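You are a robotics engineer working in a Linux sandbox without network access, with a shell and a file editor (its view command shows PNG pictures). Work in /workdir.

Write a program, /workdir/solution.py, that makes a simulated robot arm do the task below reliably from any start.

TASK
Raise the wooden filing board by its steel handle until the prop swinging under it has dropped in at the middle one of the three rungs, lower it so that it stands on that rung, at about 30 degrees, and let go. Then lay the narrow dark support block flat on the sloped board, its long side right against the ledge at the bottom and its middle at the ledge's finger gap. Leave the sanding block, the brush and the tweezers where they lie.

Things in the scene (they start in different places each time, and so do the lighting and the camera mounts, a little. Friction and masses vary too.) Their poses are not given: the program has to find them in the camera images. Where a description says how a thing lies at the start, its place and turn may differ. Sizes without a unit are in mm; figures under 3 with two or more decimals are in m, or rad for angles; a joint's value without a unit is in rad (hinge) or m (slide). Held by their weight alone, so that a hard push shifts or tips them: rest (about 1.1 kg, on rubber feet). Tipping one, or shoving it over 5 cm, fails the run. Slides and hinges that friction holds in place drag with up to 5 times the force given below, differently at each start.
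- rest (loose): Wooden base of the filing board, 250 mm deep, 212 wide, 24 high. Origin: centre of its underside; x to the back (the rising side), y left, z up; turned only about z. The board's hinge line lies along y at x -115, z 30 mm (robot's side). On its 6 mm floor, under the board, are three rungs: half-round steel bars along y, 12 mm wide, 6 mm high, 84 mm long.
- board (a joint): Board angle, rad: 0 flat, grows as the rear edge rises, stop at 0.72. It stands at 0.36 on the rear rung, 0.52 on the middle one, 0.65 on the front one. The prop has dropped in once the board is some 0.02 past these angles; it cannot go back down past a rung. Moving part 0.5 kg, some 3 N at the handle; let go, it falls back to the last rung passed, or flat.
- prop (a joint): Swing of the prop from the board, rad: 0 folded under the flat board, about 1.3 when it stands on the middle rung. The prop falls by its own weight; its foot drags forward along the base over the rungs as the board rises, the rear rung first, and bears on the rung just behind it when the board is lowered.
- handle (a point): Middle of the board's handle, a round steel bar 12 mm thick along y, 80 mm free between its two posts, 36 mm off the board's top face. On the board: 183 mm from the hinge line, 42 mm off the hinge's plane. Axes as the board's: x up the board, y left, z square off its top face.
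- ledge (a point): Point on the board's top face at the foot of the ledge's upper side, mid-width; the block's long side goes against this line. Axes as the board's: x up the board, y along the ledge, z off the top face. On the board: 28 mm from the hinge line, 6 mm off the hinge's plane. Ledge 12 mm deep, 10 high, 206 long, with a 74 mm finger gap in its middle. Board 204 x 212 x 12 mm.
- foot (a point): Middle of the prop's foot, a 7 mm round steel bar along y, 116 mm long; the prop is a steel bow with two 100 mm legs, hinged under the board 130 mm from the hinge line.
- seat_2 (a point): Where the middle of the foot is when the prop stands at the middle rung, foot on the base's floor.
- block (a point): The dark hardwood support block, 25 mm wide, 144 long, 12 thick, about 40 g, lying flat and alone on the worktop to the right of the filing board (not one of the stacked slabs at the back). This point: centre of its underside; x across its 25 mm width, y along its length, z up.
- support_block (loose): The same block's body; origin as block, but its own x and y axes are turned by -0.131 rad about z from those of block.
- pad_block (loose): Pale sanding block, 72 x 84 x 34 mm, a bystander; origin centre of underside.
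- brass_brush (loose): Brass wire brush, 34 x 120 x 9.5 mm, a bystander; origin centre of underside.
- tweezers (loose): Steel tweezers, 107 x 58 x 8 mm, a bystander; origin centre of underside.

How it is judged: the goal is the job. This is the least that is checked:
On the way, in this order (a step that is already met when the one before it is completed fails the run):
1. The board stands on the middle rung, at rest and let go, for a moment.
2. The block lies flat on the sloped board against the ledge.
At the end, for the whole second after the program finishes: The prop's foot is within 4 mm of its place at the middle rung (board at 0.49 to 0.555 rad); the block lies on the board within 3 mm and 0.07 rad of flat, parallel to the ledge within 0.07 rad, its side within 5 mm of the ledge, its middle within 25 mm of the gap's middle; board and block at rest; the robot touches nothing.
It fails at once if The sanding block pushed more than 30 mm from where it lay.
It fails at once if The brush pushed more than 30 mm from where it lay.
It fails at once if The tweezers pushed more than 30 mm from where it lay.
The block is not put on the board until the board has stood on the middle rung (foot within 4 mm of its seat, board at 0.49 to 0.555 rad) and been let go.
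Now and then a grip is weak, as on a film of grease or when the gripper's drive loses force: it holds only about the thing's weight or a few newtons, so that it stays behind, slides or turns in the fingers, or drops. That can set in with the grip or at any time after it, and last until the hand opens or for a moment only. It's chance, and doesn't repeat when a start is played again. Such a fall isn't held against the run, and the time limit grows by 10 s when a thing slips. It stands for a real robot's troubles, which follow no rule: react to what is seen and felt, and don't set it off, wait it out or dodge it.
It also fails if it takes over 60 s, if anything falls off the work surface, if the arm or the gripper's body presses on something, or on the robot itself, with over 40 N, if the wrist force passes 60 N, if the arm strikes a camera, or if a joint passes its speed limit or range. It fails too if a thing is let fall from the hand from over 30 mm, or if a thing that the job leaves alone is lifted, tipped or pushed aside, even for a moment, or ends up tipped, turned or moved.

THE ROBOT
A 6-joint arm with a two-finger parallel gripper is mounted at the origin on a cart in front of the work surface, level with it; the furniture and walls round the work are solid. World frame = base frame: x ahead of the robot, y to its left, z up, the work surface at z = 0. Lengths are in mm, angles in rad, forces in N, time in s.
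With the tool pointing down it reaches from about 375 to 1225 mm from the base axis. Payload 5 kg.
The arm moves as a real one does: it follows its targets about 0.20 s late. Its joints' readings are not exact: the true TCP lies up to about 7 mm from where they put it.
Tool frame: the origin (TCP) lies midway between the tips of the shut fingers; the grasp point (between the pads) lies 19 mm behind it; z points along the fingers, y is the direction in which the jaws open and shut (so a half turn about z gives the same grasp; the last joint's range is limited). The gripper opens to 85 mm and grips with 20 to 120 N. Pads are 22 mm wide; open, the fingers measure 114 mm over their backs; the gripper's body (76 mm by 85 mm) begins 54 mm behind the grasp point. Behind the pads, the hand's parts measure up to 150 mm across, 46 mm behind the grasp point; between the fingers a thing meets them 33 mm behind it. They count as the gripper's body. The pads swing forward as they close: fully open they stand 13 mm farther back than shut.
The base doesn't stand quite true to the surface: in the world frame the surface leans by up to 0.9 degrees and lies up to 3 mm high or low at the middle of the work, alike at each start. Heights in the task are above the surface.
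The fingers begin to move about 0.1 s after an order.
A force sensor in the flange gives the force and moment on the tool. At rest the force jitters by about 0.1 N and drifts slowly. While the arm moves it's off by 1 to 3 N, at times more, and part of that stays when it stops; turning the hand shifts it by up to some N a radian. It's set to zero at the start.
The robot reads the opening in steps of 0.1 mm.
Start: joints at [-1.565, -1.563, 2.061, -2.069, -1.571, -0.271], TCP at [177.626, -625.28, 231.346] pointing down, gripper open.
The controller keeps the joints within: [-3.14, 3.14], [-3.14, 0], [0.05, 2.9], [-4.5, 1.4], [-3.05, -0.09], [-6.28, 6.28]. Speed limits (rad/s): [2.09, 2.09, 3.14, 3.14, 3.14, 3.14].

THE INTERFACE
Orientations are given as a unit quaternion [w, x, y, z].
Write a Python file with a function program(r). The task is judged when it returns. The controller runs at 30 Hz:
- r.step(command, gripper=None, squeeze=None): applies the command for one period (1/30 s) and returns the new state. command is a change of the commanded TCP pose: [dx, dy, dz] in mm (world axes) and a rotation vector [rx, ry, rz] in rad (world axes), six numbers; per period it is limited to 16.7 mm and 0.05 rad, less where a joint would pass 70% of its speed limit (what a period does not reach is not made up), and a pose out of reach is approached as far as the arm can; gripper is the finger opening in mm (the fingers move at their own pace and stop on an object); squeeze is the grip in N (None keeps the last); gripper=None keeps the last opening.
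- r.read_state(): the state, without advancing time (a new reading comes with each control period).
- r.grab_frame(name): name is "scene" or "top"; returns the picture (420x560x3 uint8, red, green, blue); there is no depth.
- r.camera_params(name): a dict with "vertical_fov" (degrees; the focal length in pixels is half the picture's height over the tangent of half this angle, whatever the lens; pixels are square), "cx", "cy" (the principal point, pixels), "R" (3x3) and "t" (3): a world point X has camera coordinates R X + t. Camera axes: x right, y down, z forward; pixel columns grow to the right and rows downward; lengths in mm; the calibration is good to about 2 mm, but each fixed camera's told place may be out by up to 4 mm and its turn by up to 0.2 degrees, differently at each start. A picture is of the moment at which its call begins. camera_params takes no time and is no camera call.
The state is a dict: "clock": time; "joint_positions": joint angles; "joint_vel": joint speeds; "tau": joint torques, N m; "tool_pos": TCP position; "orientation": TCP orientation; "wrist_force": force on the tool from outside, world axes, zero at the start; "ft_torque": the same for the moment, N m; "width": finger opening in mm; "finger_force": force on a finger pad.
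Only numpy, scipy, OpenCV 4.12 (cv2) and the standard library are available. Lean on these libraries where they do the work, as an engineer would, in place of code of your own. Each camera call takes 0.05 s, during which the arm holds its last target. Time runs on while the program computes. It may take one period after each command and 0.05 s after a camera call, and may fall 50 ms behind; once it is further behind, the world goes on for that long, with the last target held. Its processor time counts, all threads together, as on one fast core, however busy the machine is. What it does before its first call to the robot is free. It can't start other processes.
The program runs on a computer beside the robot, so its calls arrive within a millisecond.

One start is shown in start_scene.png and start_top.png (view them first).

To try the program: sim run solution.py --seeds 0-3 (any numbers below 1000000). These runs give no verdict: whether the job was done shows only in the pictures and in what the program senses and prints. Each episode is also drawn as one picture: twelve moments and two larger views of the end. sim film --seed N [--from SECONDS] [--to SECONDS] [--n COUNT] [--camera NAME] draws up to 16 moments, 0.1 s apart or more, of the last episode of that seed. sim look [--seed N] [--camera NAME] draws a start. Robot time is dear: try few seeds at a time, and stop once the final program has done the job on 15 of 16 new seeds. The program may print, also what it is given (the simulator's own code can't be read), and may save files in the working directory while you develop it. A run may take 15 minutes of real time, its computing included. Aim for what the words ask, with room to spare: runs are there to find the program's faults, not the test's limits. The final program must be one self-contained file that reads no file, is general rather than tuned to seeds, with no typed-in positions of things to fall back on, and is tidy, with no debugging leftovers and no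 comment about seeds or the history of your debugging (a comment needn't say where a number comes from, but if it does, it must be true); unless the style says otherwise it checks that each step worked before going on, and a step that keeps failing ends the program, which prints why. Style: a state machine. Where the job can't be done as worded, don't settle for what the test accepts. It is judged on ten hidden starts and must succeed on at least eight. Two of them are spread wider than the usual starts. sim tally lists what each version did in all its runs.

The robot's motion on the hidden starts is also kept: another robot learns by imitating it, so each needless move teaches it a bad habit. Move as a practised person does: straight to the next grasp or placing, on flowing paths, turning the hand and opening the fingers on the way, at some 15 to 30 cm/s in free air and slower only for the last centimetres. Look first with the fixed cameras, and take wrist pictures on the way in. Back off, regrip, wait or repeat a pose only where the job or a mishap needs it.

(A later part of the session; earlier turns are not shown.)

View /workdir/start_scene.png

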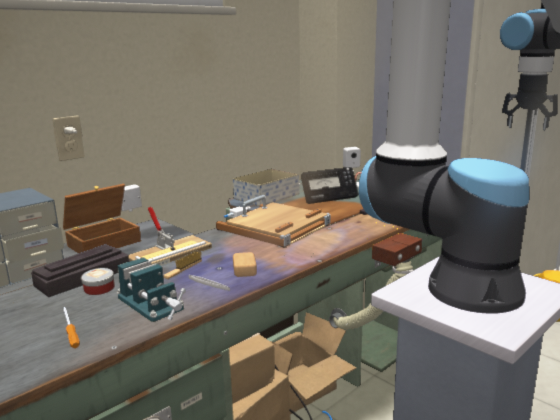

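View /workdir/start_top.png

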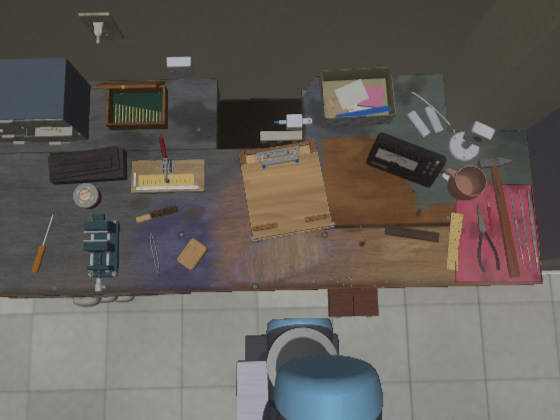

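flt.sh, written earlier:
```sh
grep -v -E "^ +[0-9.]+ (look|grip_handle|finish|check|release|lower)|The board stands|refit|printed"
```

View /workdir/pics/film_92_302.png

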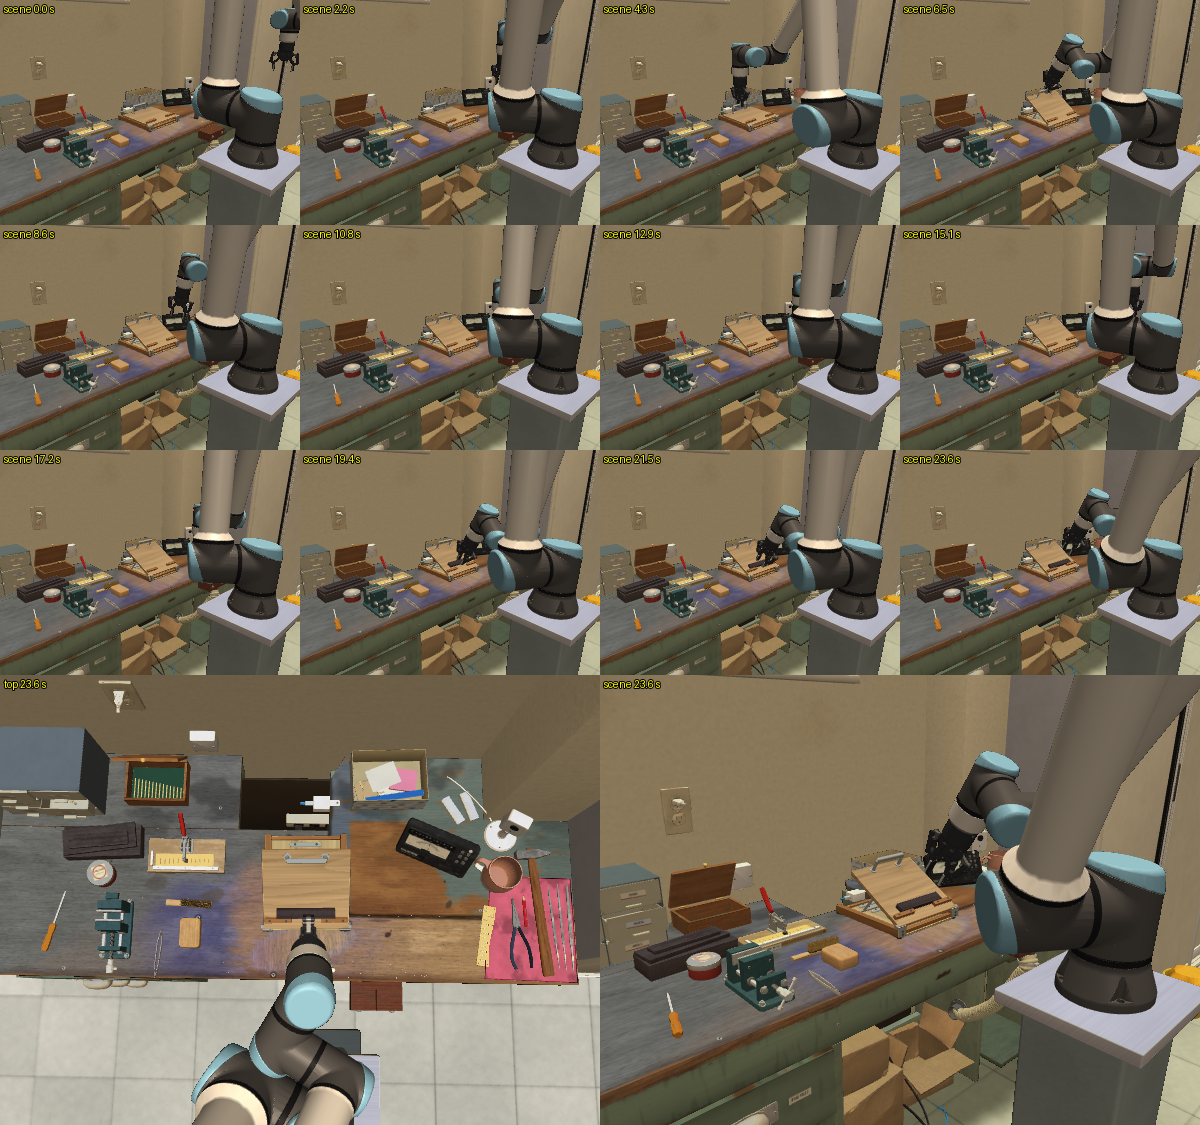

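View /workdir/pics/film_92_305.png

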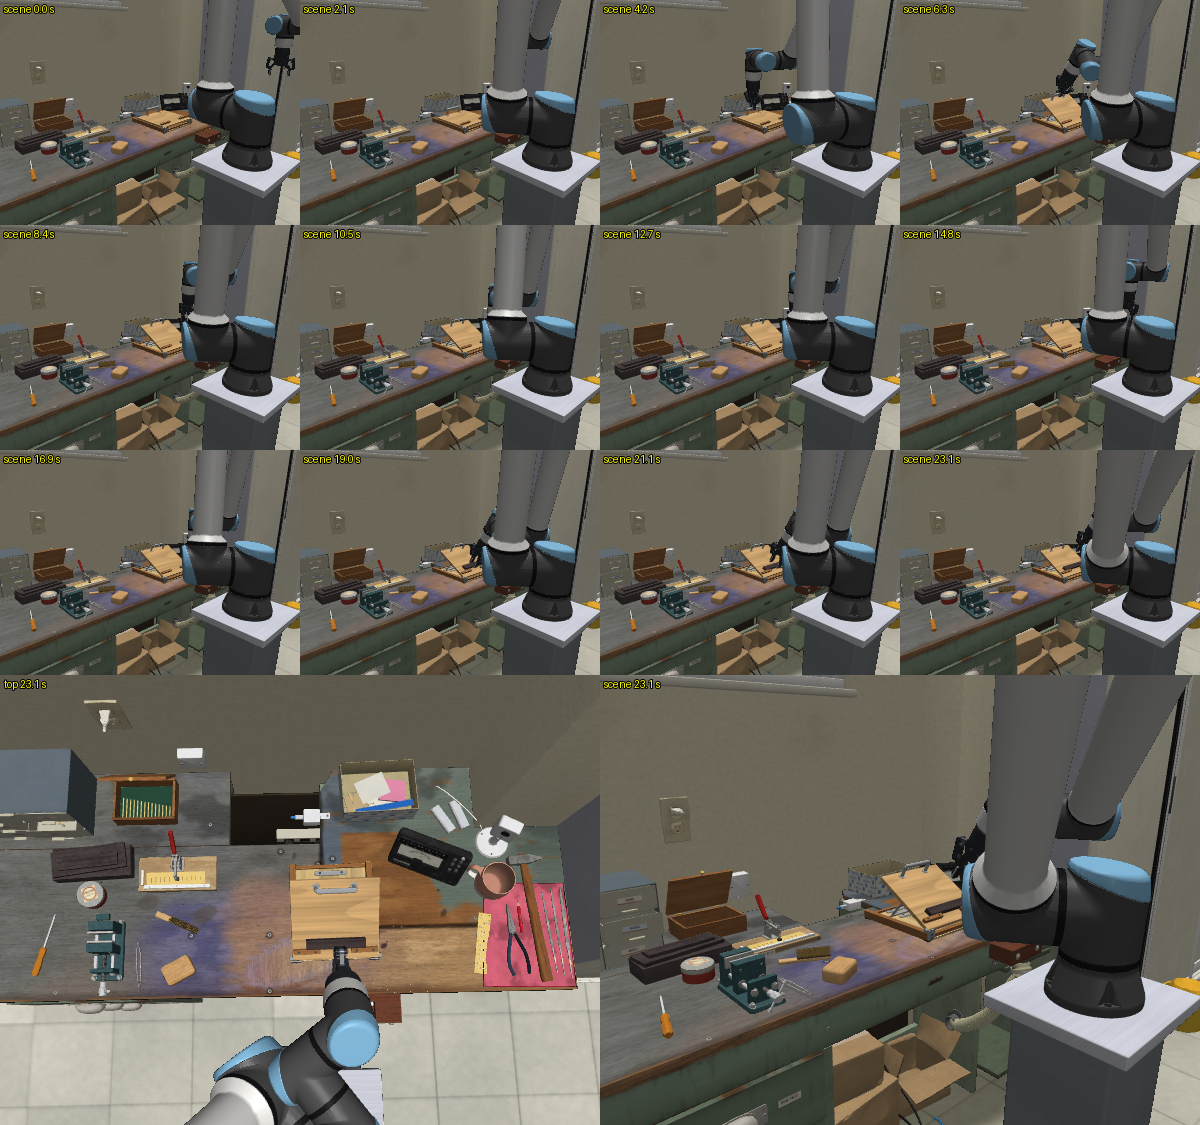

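```bash
cd /workdir && sim film --seed 302 --from 10.8 --to 14.5 --n 16 --camera top; sim film --seed 305 --from 10.5 --to 14.2 --n 16 --camera top; cat dev.py | head -80; cat flt.sh
```

```bash
cd /workdir && sim run dev.py --seeds 302,305 | sh flt.sh
```

```text
picture: /workdir/pics/part_8_302.png
picture: /workdir/pics/part_9_305.png
import sys,pickle,time,os,importlib
sys.path.insert(0,'/workdir')
import numpy as np
import solution as S
np.set_printoptions(precision=3,suppress=True,linewidth=200)
class Proxy:
    def __init__(s,r):
        s.r=r;s.tag='';s.job=None
        s.F=None;s.hook=None
    def log(s,d):
        if s.F is None:
            p=s.r.camera_params('top');s.id='%.0f_%.0f'%tuple(p['t'][:2]*10)
            s.F=open('/workdir/logs/%s.pkl'%s.id,'wb');print('log',s.id)
        pickle.dump(d,s.F);s.F.flush()
    def read_state(s):return s.r.read_state()
    def camera_params(s,n):return s.r.camera_params(n)
    def grab_frame(s,n):
        im=s.r.grab_frame(n);s.log(dict(im=im,cam=n,p=s.r.camera_params(n),tag=s.tag,clock=s.r.read_state()['clock']));return im
    def step(s,c,gripper=None,squeeze=None):
        if s.hook: c,gripper,squeeze=s.hook(s,c,gripper,squeeze)
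        st=s.r.step(c,gripper=gripper,squeeze=squeeze)
        s.log(dict(st,cp=s.job.arm.sent.p+c[:3],tag=s.tag,fn=sys._getframe(2).f_code.co_name,g=gripper));return st
def run(r,hook=None):
    p=Proxy(r);p.hook=hook;job=S.Job(p);p.job=job
    import functools,inspect
    for n,f in list(vars(S.Job).items()):
        if inspect.isfunction(f) and n not in('run','__init__') and f.__code__.co_argcount==1:
            def w(f=f,n=n):
                top=sys._getframe(1).f_code.co_name=='run'
                if top:p.tag=n;print('%.2f %s'%(r.read_state()['clock'],n))
                o=f(job)
                if not top and isinstance(o,(float,tuple)):print('    ',n,o)
                return o
            w.__name__=n;setattr(job,n,w)
    t=S.Arm.touch
    def touch(d,*a,**k):
        p0=job.arm.target.p;c=t(job.arm,d,*a,**k)
        print('     touch after',None if c is None else round(float((c-p0)@d),1),'at',c,'bias',job.bias);return c
    job.arm.touch=touch
    bs=job.block_is_seated
    def seated():
        b=job.flat.raised(job.angle);print('     seat err',b.local(job.block.p)-S.BLOCK_SEAT,'skew %.3f'%(b.R.T@job.block.R)[0,1]);return bs()
    job.block_is_seated=seated
    rb=job.refit_board
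    def refit(v):
        f=job.flat;rb(v);print('     refit',f.local(job.flat.p),'%.3f'%(f.R.T@job.flat.R)[0,1],'hinge',f.p)
    job.refit_board=refit
    try: job.run();print('DONE %.1f'%r.read_state()['clock'],'bias',job.bias)
    except S.Failure as e:print('FAIL',e)
    p.tag='end'
    for i in range(20):job.arm.step()
    p.grab_frame('top');p.grab_frame('scene')
def program(r):run(r)
grep -v -E "^ +[0-9.]+ (look|grip_handle|finish|check|release|lower)|The board stands|refit|printed"
```

```text
seed 302: ran (18.5 s, 0.08 s of it while the program computed)
  peaks (forces smoothed over 0.04 s; joint_speed as a share of its limit): {'wrist_N': 19.91, 'joint_speed': 0.43}
    log 326_5327
    0.18 reach_handle
    4.55 raise_board
         measure_angle 0.5915738776318958
         touch after 2.7 at [603.981  29.735 140.176] bias [-8.357 -0.231  0.   ]
         measure_angle 0.5292453806918604
    7.52 reach_block
    9.32 grip_block
         touch after 9.4 at [ 453.243 -239.947   -7.038] bias [-8.357 -0.231  0.   ]
    11.67 carry_block
    13.23 set_block_down
         touch after 5.2 at [495.075  26.693  56.019] bias [-8.357 -0.231 -2.456]
         touch after 5.9 at [489.672  26.533  53.556] bias [-8.357 -0.231 -2.456]
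         seat err [-0.795  0.888 -0.   ] skew 0.005
         measure_angle 0.5229334578675265
    DONE 16.4 bias [-8.357 -0.231 -2.456]
seed 305: ran (18.0 s, 0.08 s of it while the program computed)
  peaks (forces smoothed over 0.04 s; joint_speed as a share of its limit): {'wrist_N': 16.09, 'joint_speed': 0.47}
    log 468_5625
    0.18 reach_handle
    4.28 raise_board
         measure_angle 0.5887760884898717
         touch after 2.7 at [563.117 -47.024 140.274] bias [-6.84  -0.147  0.   ]
         measure_angle 0.5322529192434508
    7.22 reach_block
    8.85 grip_block
         touch after 9.5 at [ 478.734 -259.88    -7.063] bias [-6.84  -0.147  0.   ]
    11.20 carry_block
    12.80 set_block_down
         touch after 4.9 at [453.049 -49.992  56.297] bias [-6.84  -0.147 -2.481]
         touch after 5.0 at [448.483 -50.126  54.328] bias [-6.84  -0.147 -2.481]
         seat err [-0.346 -0.018  0.   ] skew 0.003
         measure_angle 0.5157454899322256
    DONE 15.9 bias [-6.84  -0.147 -2.481]
seed 302 drawn, picture: /workdir/pics/film_94_302.png
seed 305 drawn, picture: /workdir/pics/film_94_305.png
2 run
```

View /workdir/pics/part_8_302.png

View /workdir/pics/part_9_305.png

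```bash
cd /workdir && sim run solution.py --seeds 308-315
```

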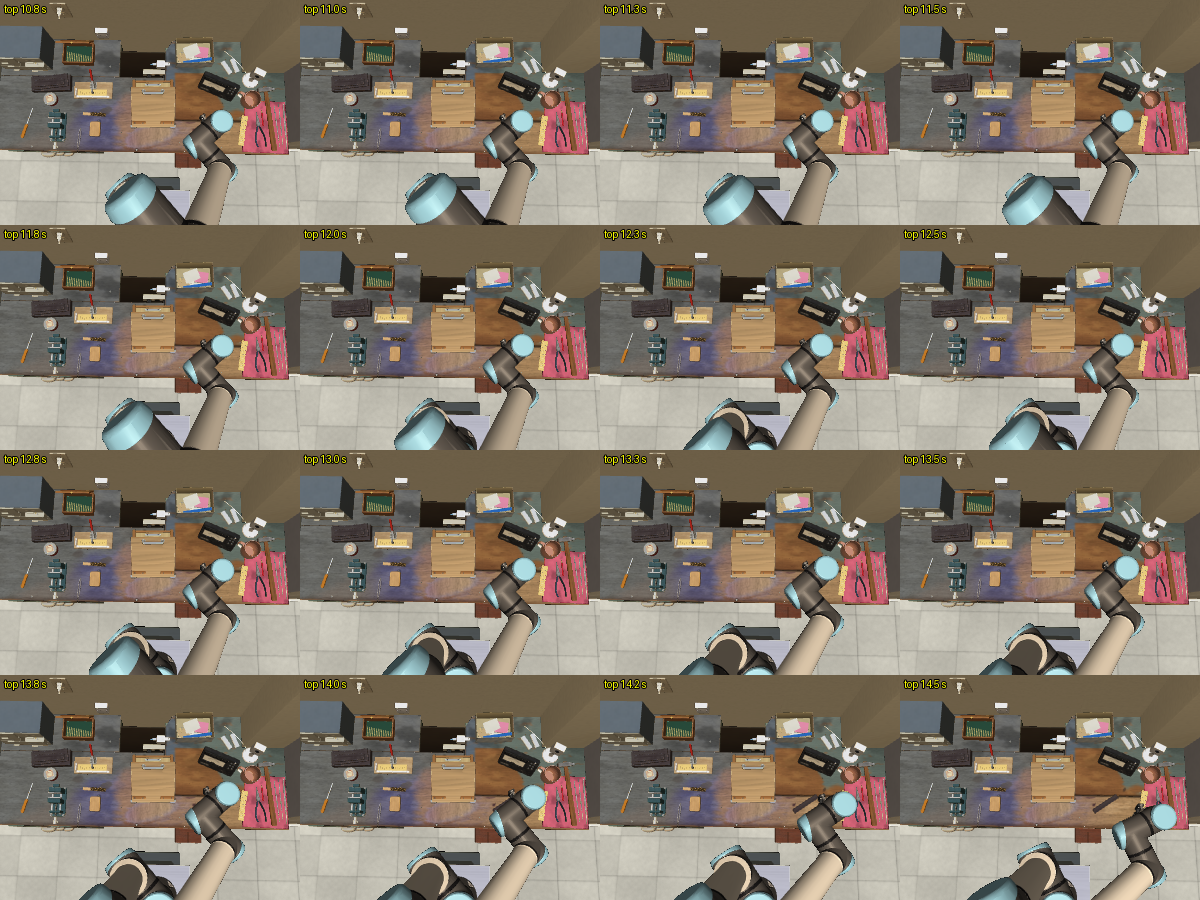

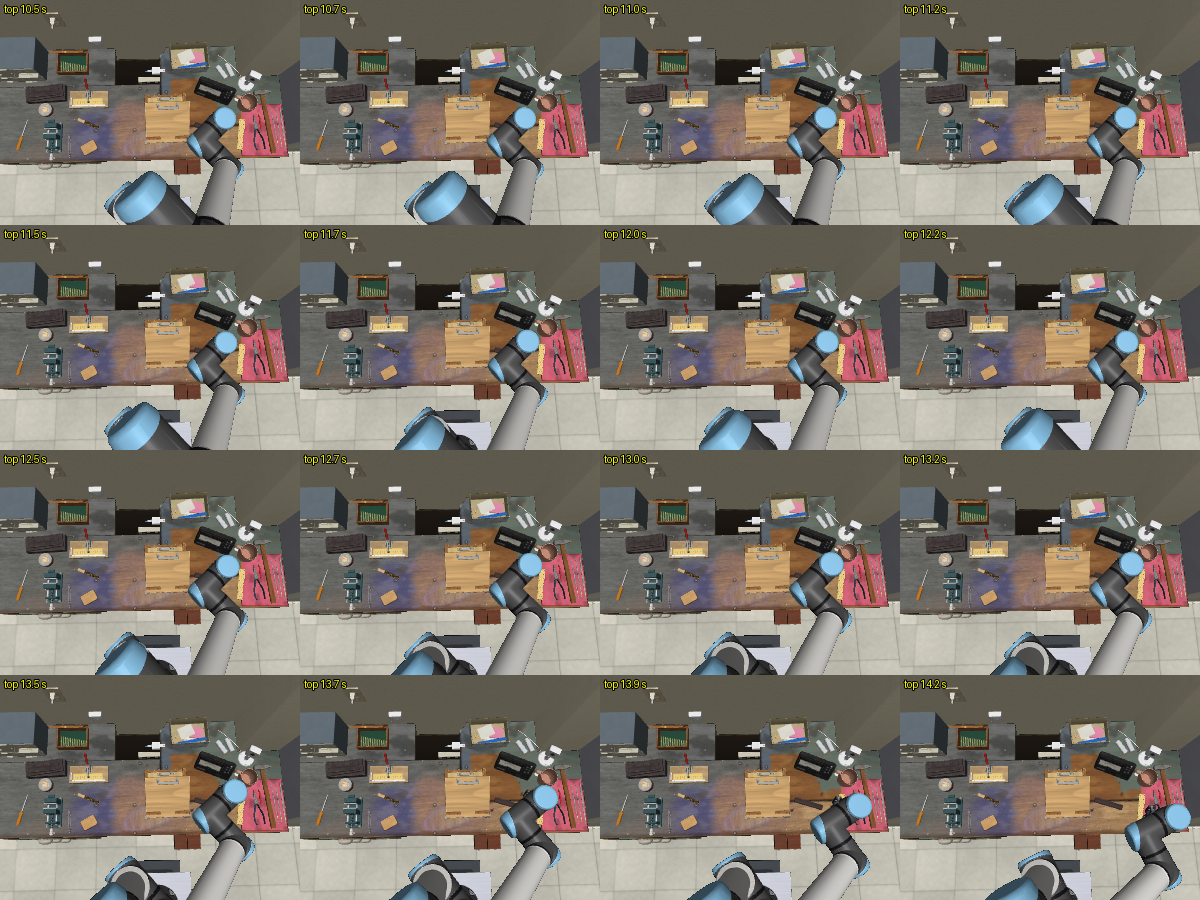

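```text
seed 308: ran (29.67 s, 0.33 s of it while the program computed)
  peaks (forces smoothed over 0.04 s; joint_speed as a share of its limit): {'wrist_N': 26.84, 'joint_speed': 0.47}
  printed:
    The block is neither in the hand nor in its place: looking again.
    The block is neither in the hand nor in its place: looking again.
    The board stands on the middle rung and the block lies against the ledge.
seed 309: ran (18.21 s, 0.09 s of it while the program computed)
  peaks (forces smoothed over 0.04 s; joint_speed as a share of its limit): {'wrist_N': 23.47, 'joint_speed': 0.45}
  printed:
    The board stands on the middle rung and the block lies against the ledge.
seed 310: ran (25.74 s, 0.21 s of it while the program computed)
  peaks (forces smoothed over 0.04 s; joint_speed as a share of its limit): {'wrist_N': 21.21, 'joint_speed': 0.41}
  printed:
    The block is neither in the hand nor in its place: looking again.
    The board stands on the middle rung and the block lies against the ledge.
seed 311: ran (18.74 s, 0.09 s of it while the program computed)
  peaks (forces smoothed over 0.04 s; joint_speed as a share of its limit): {'wrist_N': 23.27, 'joint_speed': 0.47}
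  printed:
    The board stands on the middle rung and the block lies against the ledge.
seed 312: ran (18.48 s, 0.13 s of it while the program computed)
  peaks (forces smoothed over 0.04 s; joint_speed as a share of its limit): {'wrist_N': 16.11, 'joint_speed': 0.43}
  printed:
    The board stands on the middle rung and the block lies against the ledge.
seed 313: ran (17.65 s, 0.1 s of it while the program computed)
  peaks (forces smoothed over 0.04 s; joint_speed as a share of its limit): {'wrist_N': 23.81, 'joint_speed': 0.44}
  printed:
    The board stands on the middle rung and the block lies against the ledge.
seed 314: ran (18.1 s, 0.15 s of it while the program computed)
  peaks (forces smoothed over 0.04 s; joint_speed as a share of its limit): {'wrist_N': 24.67, 'joint_speed': 0.45}
  printed:
    The board stands on the middle rung and the block lies against the ledge.
seed 315: ran (23.32 s, 0.22 s of it while the program computed)
  peaks (forces smoothed over 0.04 s; joint_speed as a share of its limit): {'wrist_N': 20.65, 'joint_speed': 0.46}
  printed:
    The block is neither in the hand nor in its place: looking again.
    The board stands on the middle rung and the block lies against the ledge.
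seed 308 drawn, picture: /workdir/pics/film_102_308.png
seed 309 drawn, picture: /workdir/pics/film_102_309.png
seed 310 drawn, picture: /workdir/pics/film_102_310.png
seed 311 drawn, picture: /workdir/pics/film_102_311.png
seed 312 drawn, picture: /workdir/pics/film_102_312.png
seed 313 drawn, picture: /workdir/pics/film_102_313.png
seed 314 drawn, picture: /workdir/pics/film_102_314.png
seed 315 drawn, picture: /workdir/pics/film_102_315.png
8 run
```

```bash
cd /workdir && python - <<'E'
import cv2,glob,numpy as np
rows=[]
for s in range(300,316):
    f='pics/film_%d_%d.png'%(92 if s<308 else 102,s)
    im=cv2.imread(f)
    t=np.hstack([im[825:985,215:395],im[825:985,810:990]])
    cv2.putText(t,str(s),(3,14),0,0.5,(0,255,255),1)
    rows.append(t)
cv2.imwrite('m.png',np.vstack([np.hstack(rows[i:i+4]) for i in range(0,16,4)]))
E
sim film --seed 308 --from 11 --to 26 --n 16 --camera top; sim film --seed 310 --from 11 --to 20 --n 16 --camera top; sim film --seed 315 --from 11 --to 18 --n 16 --camera top; sim tally | tail -30
```

View /workdir/m.png

```text
picture: /workdir/pics/part_10_308.png
picture: /workdir/pics/part_11_310.png
picture: /workdir/pics/part_12_315.png
versions 1-1: 2 runs
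version 2, grab.py: 18 runs, on seeds 2-19; peak wrist force 0 N, highest fall 0 mm, largest shift of a thing to be left alone 0 mm
version 3, e1.py: 1 runs, on seeds 6; peak wrist force 67 N, highest fall 0 mm, largest shift of a thing to be left alone 0 mm
version 4, e1.py: 1 runs, on seeds 6; peak wrist force 26 N, highest fall 0 mm, largest shift of a thing to be left alone 0 mm
version 5, dev.py: 1 runs, on seeds 0; peak wrist force 23 N, highest fall 0 mm, largest shift of a thing to be left alone 0 mm
version 6, dev.py: 8 runs, on seeds 1,3,6,8-9,16,19; peak wrist force 36 N, highest fall 0 mm, largest shift of a thing to be left alone 0 mm
version 7, inj.py: 3 runs, on seeds 4-5,10; peak wrist force 31 N, highest fall 69 mm, largest shift of a thing to be left alone 0 mm
version 8, inj.py: 19 runs, on seeds 2,7,11-15,17-18; peak wrist force 79 N, highest fall 65 mm, largest shift of a thing to be left alone 0 mm
version 9, near.py: 1 runs, on seeds 6; peak wrist force 26 N, highest fall 0 mm, largest shift of a thing to be left alone 0 mm
version 10, solution.py: 8 runs, on seeds 100-107; peak wrist force 32 N, highest fall 0 mm, largest shift of a thing to be left alone 0 mm
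version 11, dev.py: 8 runs, on seeds 102,106-107,200,302,305; peak wrist force 32 N, highest fall 0 mm, largest shift of a thing to be left alone 0 mm
version 12, solution.py: 16 runs, on seeds 200-215; peak wrist force 27 N, highest fall 0 mm, largest shift of a thing to be left alone 0 mm
version 13, solution.py as it stands: 16 runs, on seeds 300-315; peak wrist force 27 N, highest fall 3 mm, largest shift of a thing to be left alone 0 mm
```

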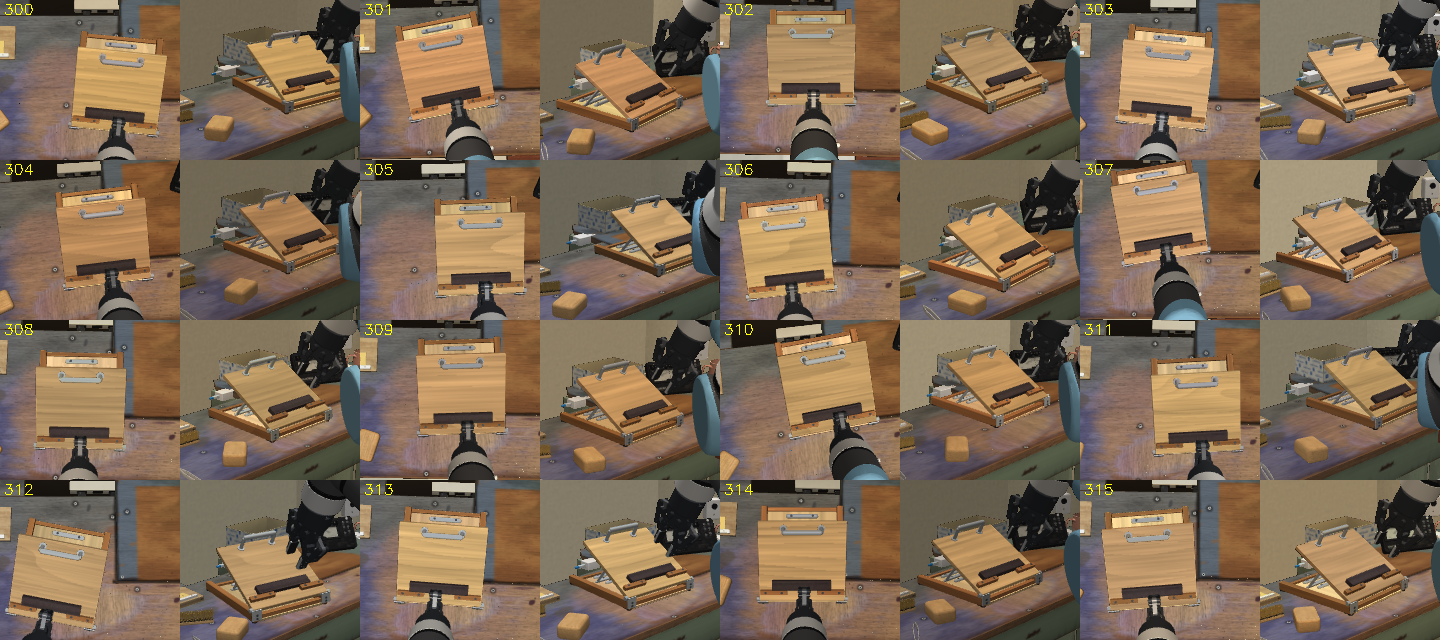

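View /workdir/pics/part_10_308.png

View /workdir/pics/part_11_310.png

View /workdir/pics/part_12_315.png

```bash
cd /workdir && sim run dev.py --seeds 308,310,315 | sh flt.sh; cat show.py
```

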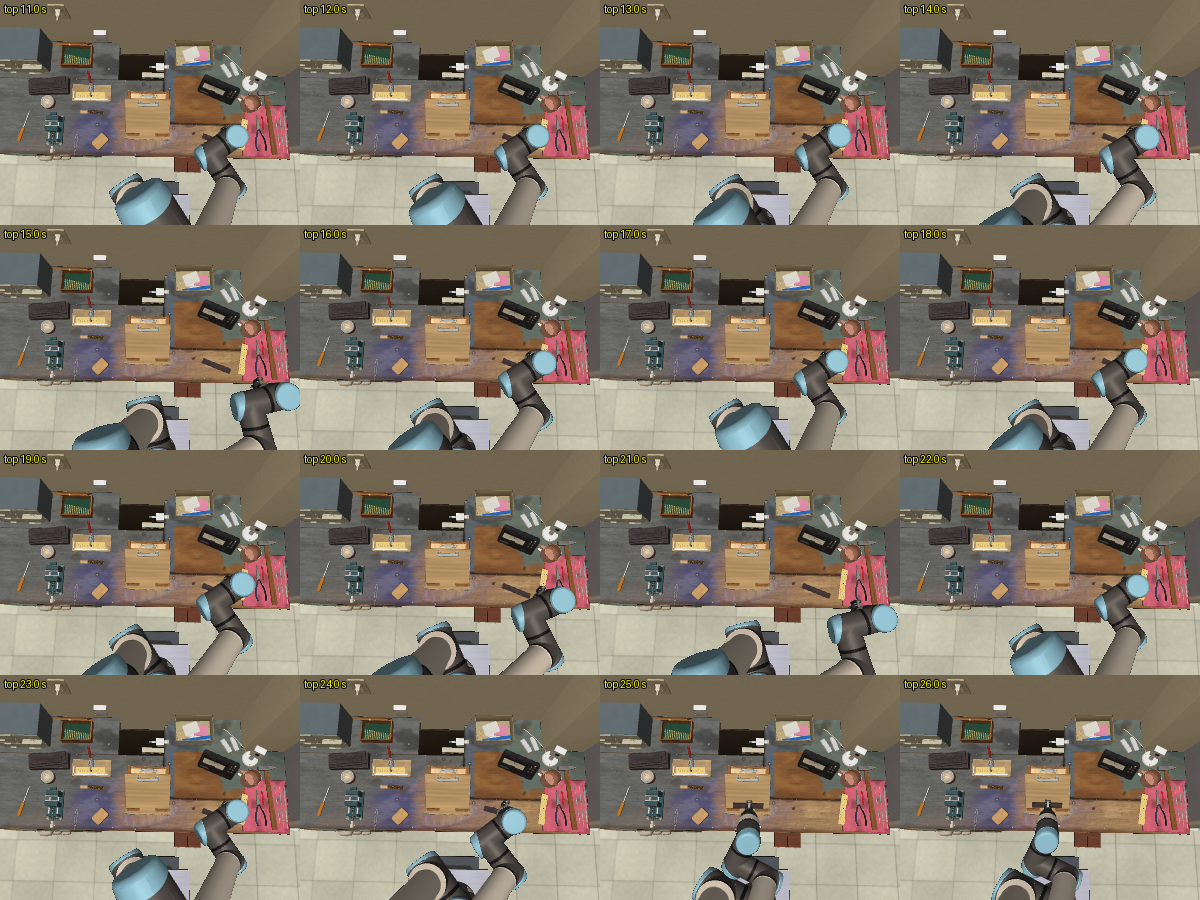

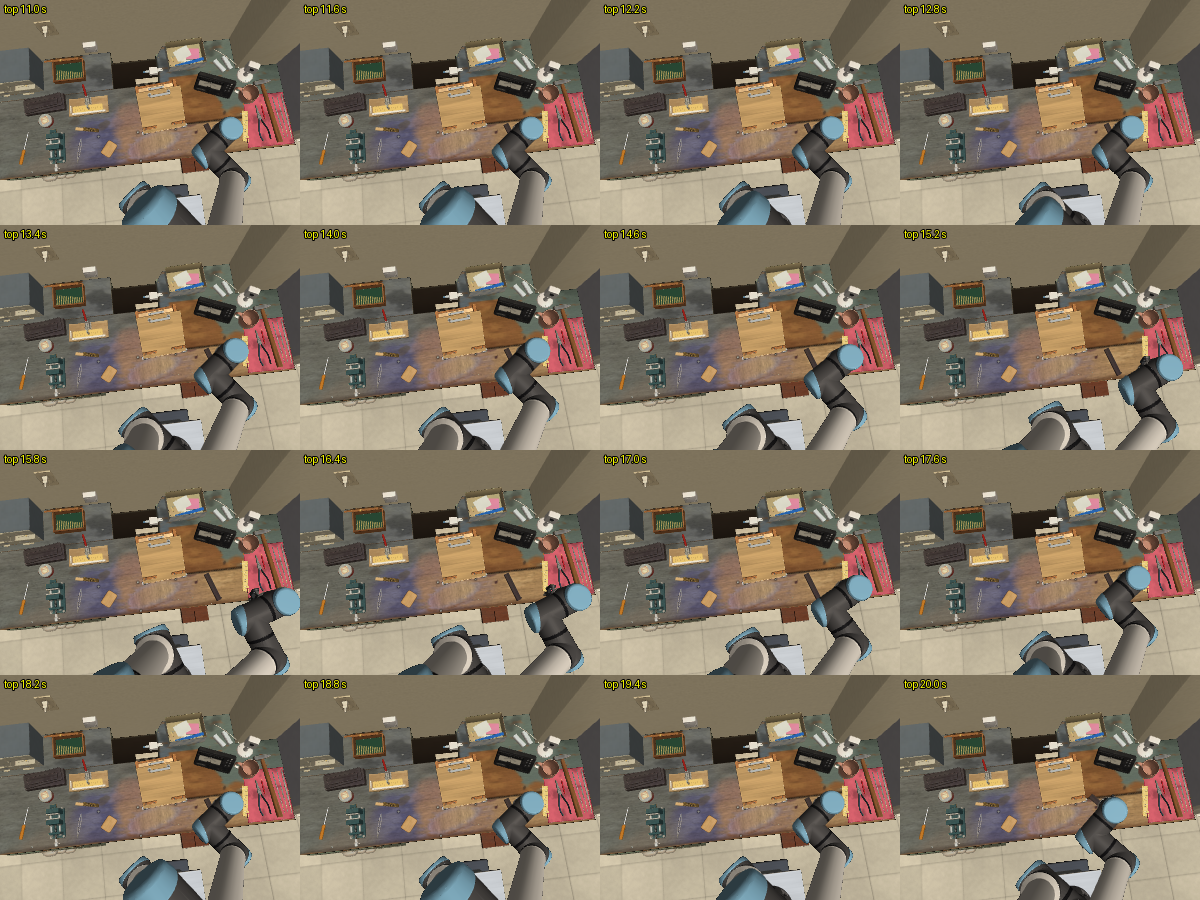

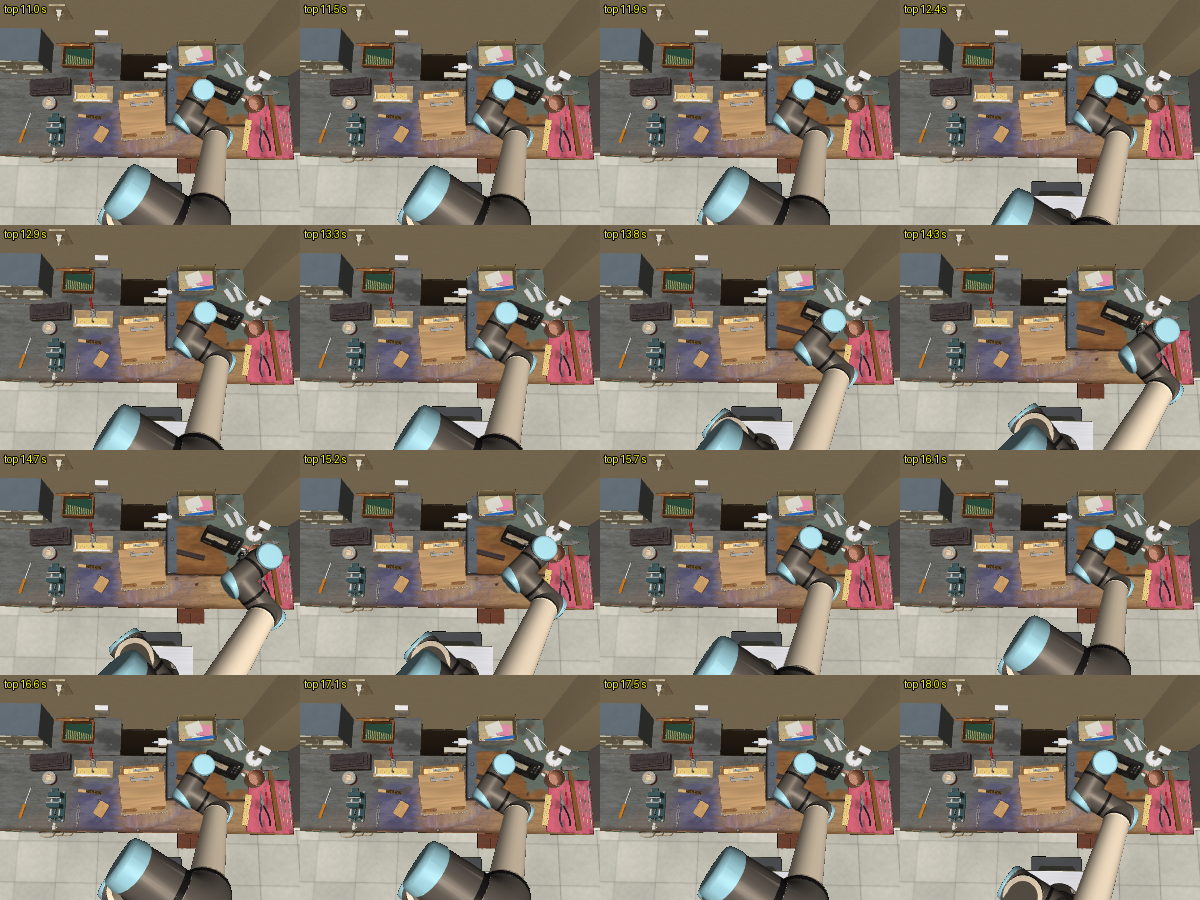

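```text
seed 308: ran (19.02 s, 0.07 s of it while the program computed)
  peaks (forces smoothed over 0.04 s; joint_speed as a share of its limit): {'wrist_N': 26.08, 'joint_speed': 0.47}
    log 282_5404
    0.17 reach_handle
    4.50 raise_board
         measure_angle 0.5922816471755622
         touch after 2.9 at [561.155  49.539 140.103] bias [0. 0. 0.]
         measure_angle 0.5304326413651097
    7.47 reach_block
    9.50 grip_block
         touch after 8.8 at [ 409.7   -295.216   -6.403] bias [0. 0. 0.]
    11.75 carry_block
    13.58 set_block_down
         touch after 5.4 at [452.2    49.145  56.465] bias [ 0.     0.    -1.821]
         touch after 6.4 at [446.428  49.137  53.752] bias [ 0.     0.    -1.821]
         seat err [0.068 1.692 0.   ] skew 0.001
         measure_angle 0.5225103850622832
    DONE 16.9 bias [ 0.     0.    -1.821]
seed 310: ran (19.32 s, 0.07 s of it while the program computed)
  peaks (forces smoothed over 0.04 s; joint_speed as a share of its limit): {'wrist_N': 17.54, 'joint_speed': 0.41}
    log 1047_5556
    0.17 reach_handle
    4.51 raise_board
         measure_angle 0.577251087218571
         touch after 2.9 at [622.843 -14.2   140.181] bias [-3.862 -0.283  0.   ]
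         measure_angle 0.5202229564670308
    7.47 reach_block
    9.64 grip_block
         touch after 9.1 at [ 410.886 -255.907   -6.66 ] bias [-3.862 -0.283  0.   ]
    11.93 carry_block
    13.96 set_block_down
         touch after 5.7 at [514.239 -22.315  56.044] bias [-3.862 -0.283 -2.078]
         touch after 6.2 at [508.606 -22.75   53.463] bias [-3.862 -0.283 -2.078]
         seat err [-0.357  0.317 -0.   ] skew 0.002
         measure_angle 0.5136871131198875
    DONE 17.3 bias [-3.862 -0.283 -2.078]
seed 315: ran (18.82 s, 0.13 s of it while the program computed)
  peaks (forces smoothed over 0.04 s; joint_speed as a share of its limit): {'wrist_N': 21.11, 'joint_speed': 0.46}
    log 426_5467
    0.17 reach_handle
    4.67 raise_board
         measure_angle 0.5822951692717658
         touch after 2.8 at [569.023  89.589 140.071] bias [-1.621 -0.154  0.   ]
         measure_angle 0.5237816238127366
    7.61 reach_block
    9.28 grip_block
         touch after 11.0 at [ 593.396 -152.729   -8.62 ] bias [-1.621 -0.154  0.   ]
    11.89 carry_block
    13.82 set_block_down
         touch after 3.7 at [459.35   78.923  55.773] bias [-1.621 -0.154 -4.038]
         touch after 5.3 at [454.519  78.453  53.62 ] bias [-1.621 -0.154 -4.038]
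         seat err [-0.489  0.896  0.   ] skew 0.003
         measure_angle 0.5201685793601258
    DONE 16.8 bias [-1.621 -0.154 -4.038]
seed 308 drawn, picture: /workdir/pics/film_105_308.png
seed 310 drawn, picture: /workdir/pics/film_105_310.png
seed 315 drawn, picture: /workdir/pics/film_105_315.png
3 run
import sys
from ld import *
L=load('logs/%s.pkl'%sys.argv[1]);a,b=float(sys.argv[2]),float(sys.argv[3]);k=int(sys.argv[4])
np.set_printoptions(precision=1,floatmode='fixed')
for i,s in enumerate(L):
    if 'im' not in s and a<=s['clock']<=b and i%k==0:print('%.2f'%s['clock'],s['tag'],s['fn'],s['tool_pos'],s['cp']-s['tool_pos'],'F',s['wrist_force'],'w %.1f %.1f'%(s['width'],s['finger_force']))
```

```bash
cd /workdir && python show.py 282_5404 10.9 12.5 3; echo; python show.py 426_5467 11.0 12.6 3; sim tally | tail -1; rm -f m.png
```

```text
10.97 grip_block touch [ 409.7 -295.2   -5.3] [ 0.0 -0.0 -1.1] F [-0.1 -0.8 -0.2] w 57.9 0.0
11.07 grip_block touch [ 409.7 -295.1   -5.9] [ 0.0 -0.0 -1.1] F [-0.2 -0.1 -0.9] w 57.9 0.0
11.17 grip_block touch [ 409.7 -295.2   -6.4] [-0.0  0.1 -1.2] F [-3.4  3.7 15.6] w 58.1 8.1
11.27 grip_block grip_block [ 409.7 -295.1   -5.9] [ 0.0 -0.0  6.1] F [-1.3 -0.2 -1.1] w 57.9 0.0
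11.38 grip_block close [ 409.7 -295.2   -2.1] [-0.0  0.0  2.3] F [-0.8 -1.2  0.4] w 57.9 0.0
11.48 grip_block close [ 409.7 -295.2   -0.6] [-0.0  0.1  0.8] F [-0.4 -1.6  0.1] w 49.8 0.0
11.58 grip_block close [ 409.7 -295.2   -0.1] [-0.0  0.0  0.2] F [-1.0 -1.5  0.1] w 34.8 0.0
11.68 grip_block close [ 409.8 -295.3    0.2] [-0.1  0.2 -0.1] F [-0.6 -1.2  1.1] w 24.0 29.8
11.78 carry_block follow [ 409.7 -295.2    0.2] [-0.1  0.1  1.0] F [-0.5 -1.2  0.7] w 24.0 29.7
11.88 carry_block follow [ 409.6 -295.1    0.5] [0.1 0.6 6.7] F [-0.4 -1.0 -1.2] w 24.0 29.5
11.98 carry_block follow [ 409.6 -294.7    3.5] [ 0.6  5.1 17.4] F [-1.4 -0.8 -1.9] w 24.0 29.5
12.08 carry_block follow [ 409.9 -292.3   11.8] [ 1.8 16.6 26.7] F [-0.0 -2.5 -2.5] w 24.0 29.5
12.18 carry_block follow [ 411.0 -284.7   25.5] [ 3.1 31.5 29.0] F [-0.7 -3.6 -0.8] w 24.0 29.5
12.28 carry_block follow [ 412.9 -269.4   41.4] [ 3.8 41.7 24.0] F [-1.7 -2.5 -0.2] w 24.0 29.5
12.38 carry_block follow [ 415.3 -248.0   55.2] [ 4.3 47.3 17.0] F [ 1.1 -1.1 -0.5] w 24.0 29.5
12.48 carry_block follow [ 417.9 -223.2   65.2] [ 4.6 49.9 11.1] F [-1.4 -0.5  0.4] w 24.0 29.5

11.07 grip_block touch [ 593.4 -152.7   -7.3] [ 0.0 -0.0 -1.1] F [-0.7 -0.2  0.3] w 57.9 0.0
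11.18 grip_block touch [ 593.4 -152.7   -7.9] [ 0.0 -0.0 -1.1] F [-0.2  0.1  0.4] w 57.9 0.0
11.28 grip_block touch [ 593.4 -152.7   -8.5] [ 0.0 -0.0 -1.1] F [-0.6 -0.1  0.4] w 57.9 0.5
11.38 grip_block touch [ 593.5 -152.8   -8.7] [-0.1  0.1  6.7] F [-7.9  3.9 19.9] w 58.1 10.2
11.49 grip_block close [ 593.4 -152.7   -5.2] [ 0.0 -0.0  3.2] F [-0.4 -0.0  0.2] w 57.9 0.0
11.59 grip_block close [ 593.4 -152.7   -3.1] [-0.1  0.0  1.1] F [-1.0  0.0 -0.2] w 54.5 0.0
11.69 grip_block close [ 593.4 -152.7   -2.4] [-0.0  0.0  0.4] F [-1.0 -0.4 -0.2] w 39.9 0.0
11.79 grip_block close [ 593.4 -152.7   -2.2] [-0.0  0.0  0.1] F [-0.1  0.2  5.6] w 24.8 5.2
11.89 grip_block close [ 593.5 -152.8   -2.0] [-0.1  0.1 -0.1] F [-0.5 -0.5  0.7] w 24.0 29.7
12.05 carry_block follow [ 593.3 -152.7   -1.8] [0.0 0.0 6.2] F [-1.2 -0.2 -0.9] w 24.0 29.6
12.15 carry_block follow [ 593.2 -152.6    0.8] [ 0.1  0.0 13.5] F [-0.5  1.1 -0.2] w 24.0 29.6
12.25 carry_block follow [ 593.1 -152.5    7.1] [-0.2  0.5 26.8] F [-1.1  0.1 -1.8] w 24.0 29.6
12.35 carry_block follow [ 592.9 -152.2   20.1] [-1.1  2.0 40.5] F [ 0.2  0.6 -1.1] w 24.0 29.6
12.45 carry_block follow [ 592.6 -151.4   40.5] [-3.2  5.2 47.7] F [-0.4 -1.6 -0.0] w 24.0 29.6
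12.55 carry_block follow [ 591.5 -149.1   65.5] [-7.1 11.4 48.4] F [ 0.7 -0.6 -0.4] w 24.0 29.6
version 13, solution.py as it stands: 16 runs, on seeds 300-315; peak wrist force 27 N, highest fall 3 mm, largest shift of a thing to be left alone 0 mm
```

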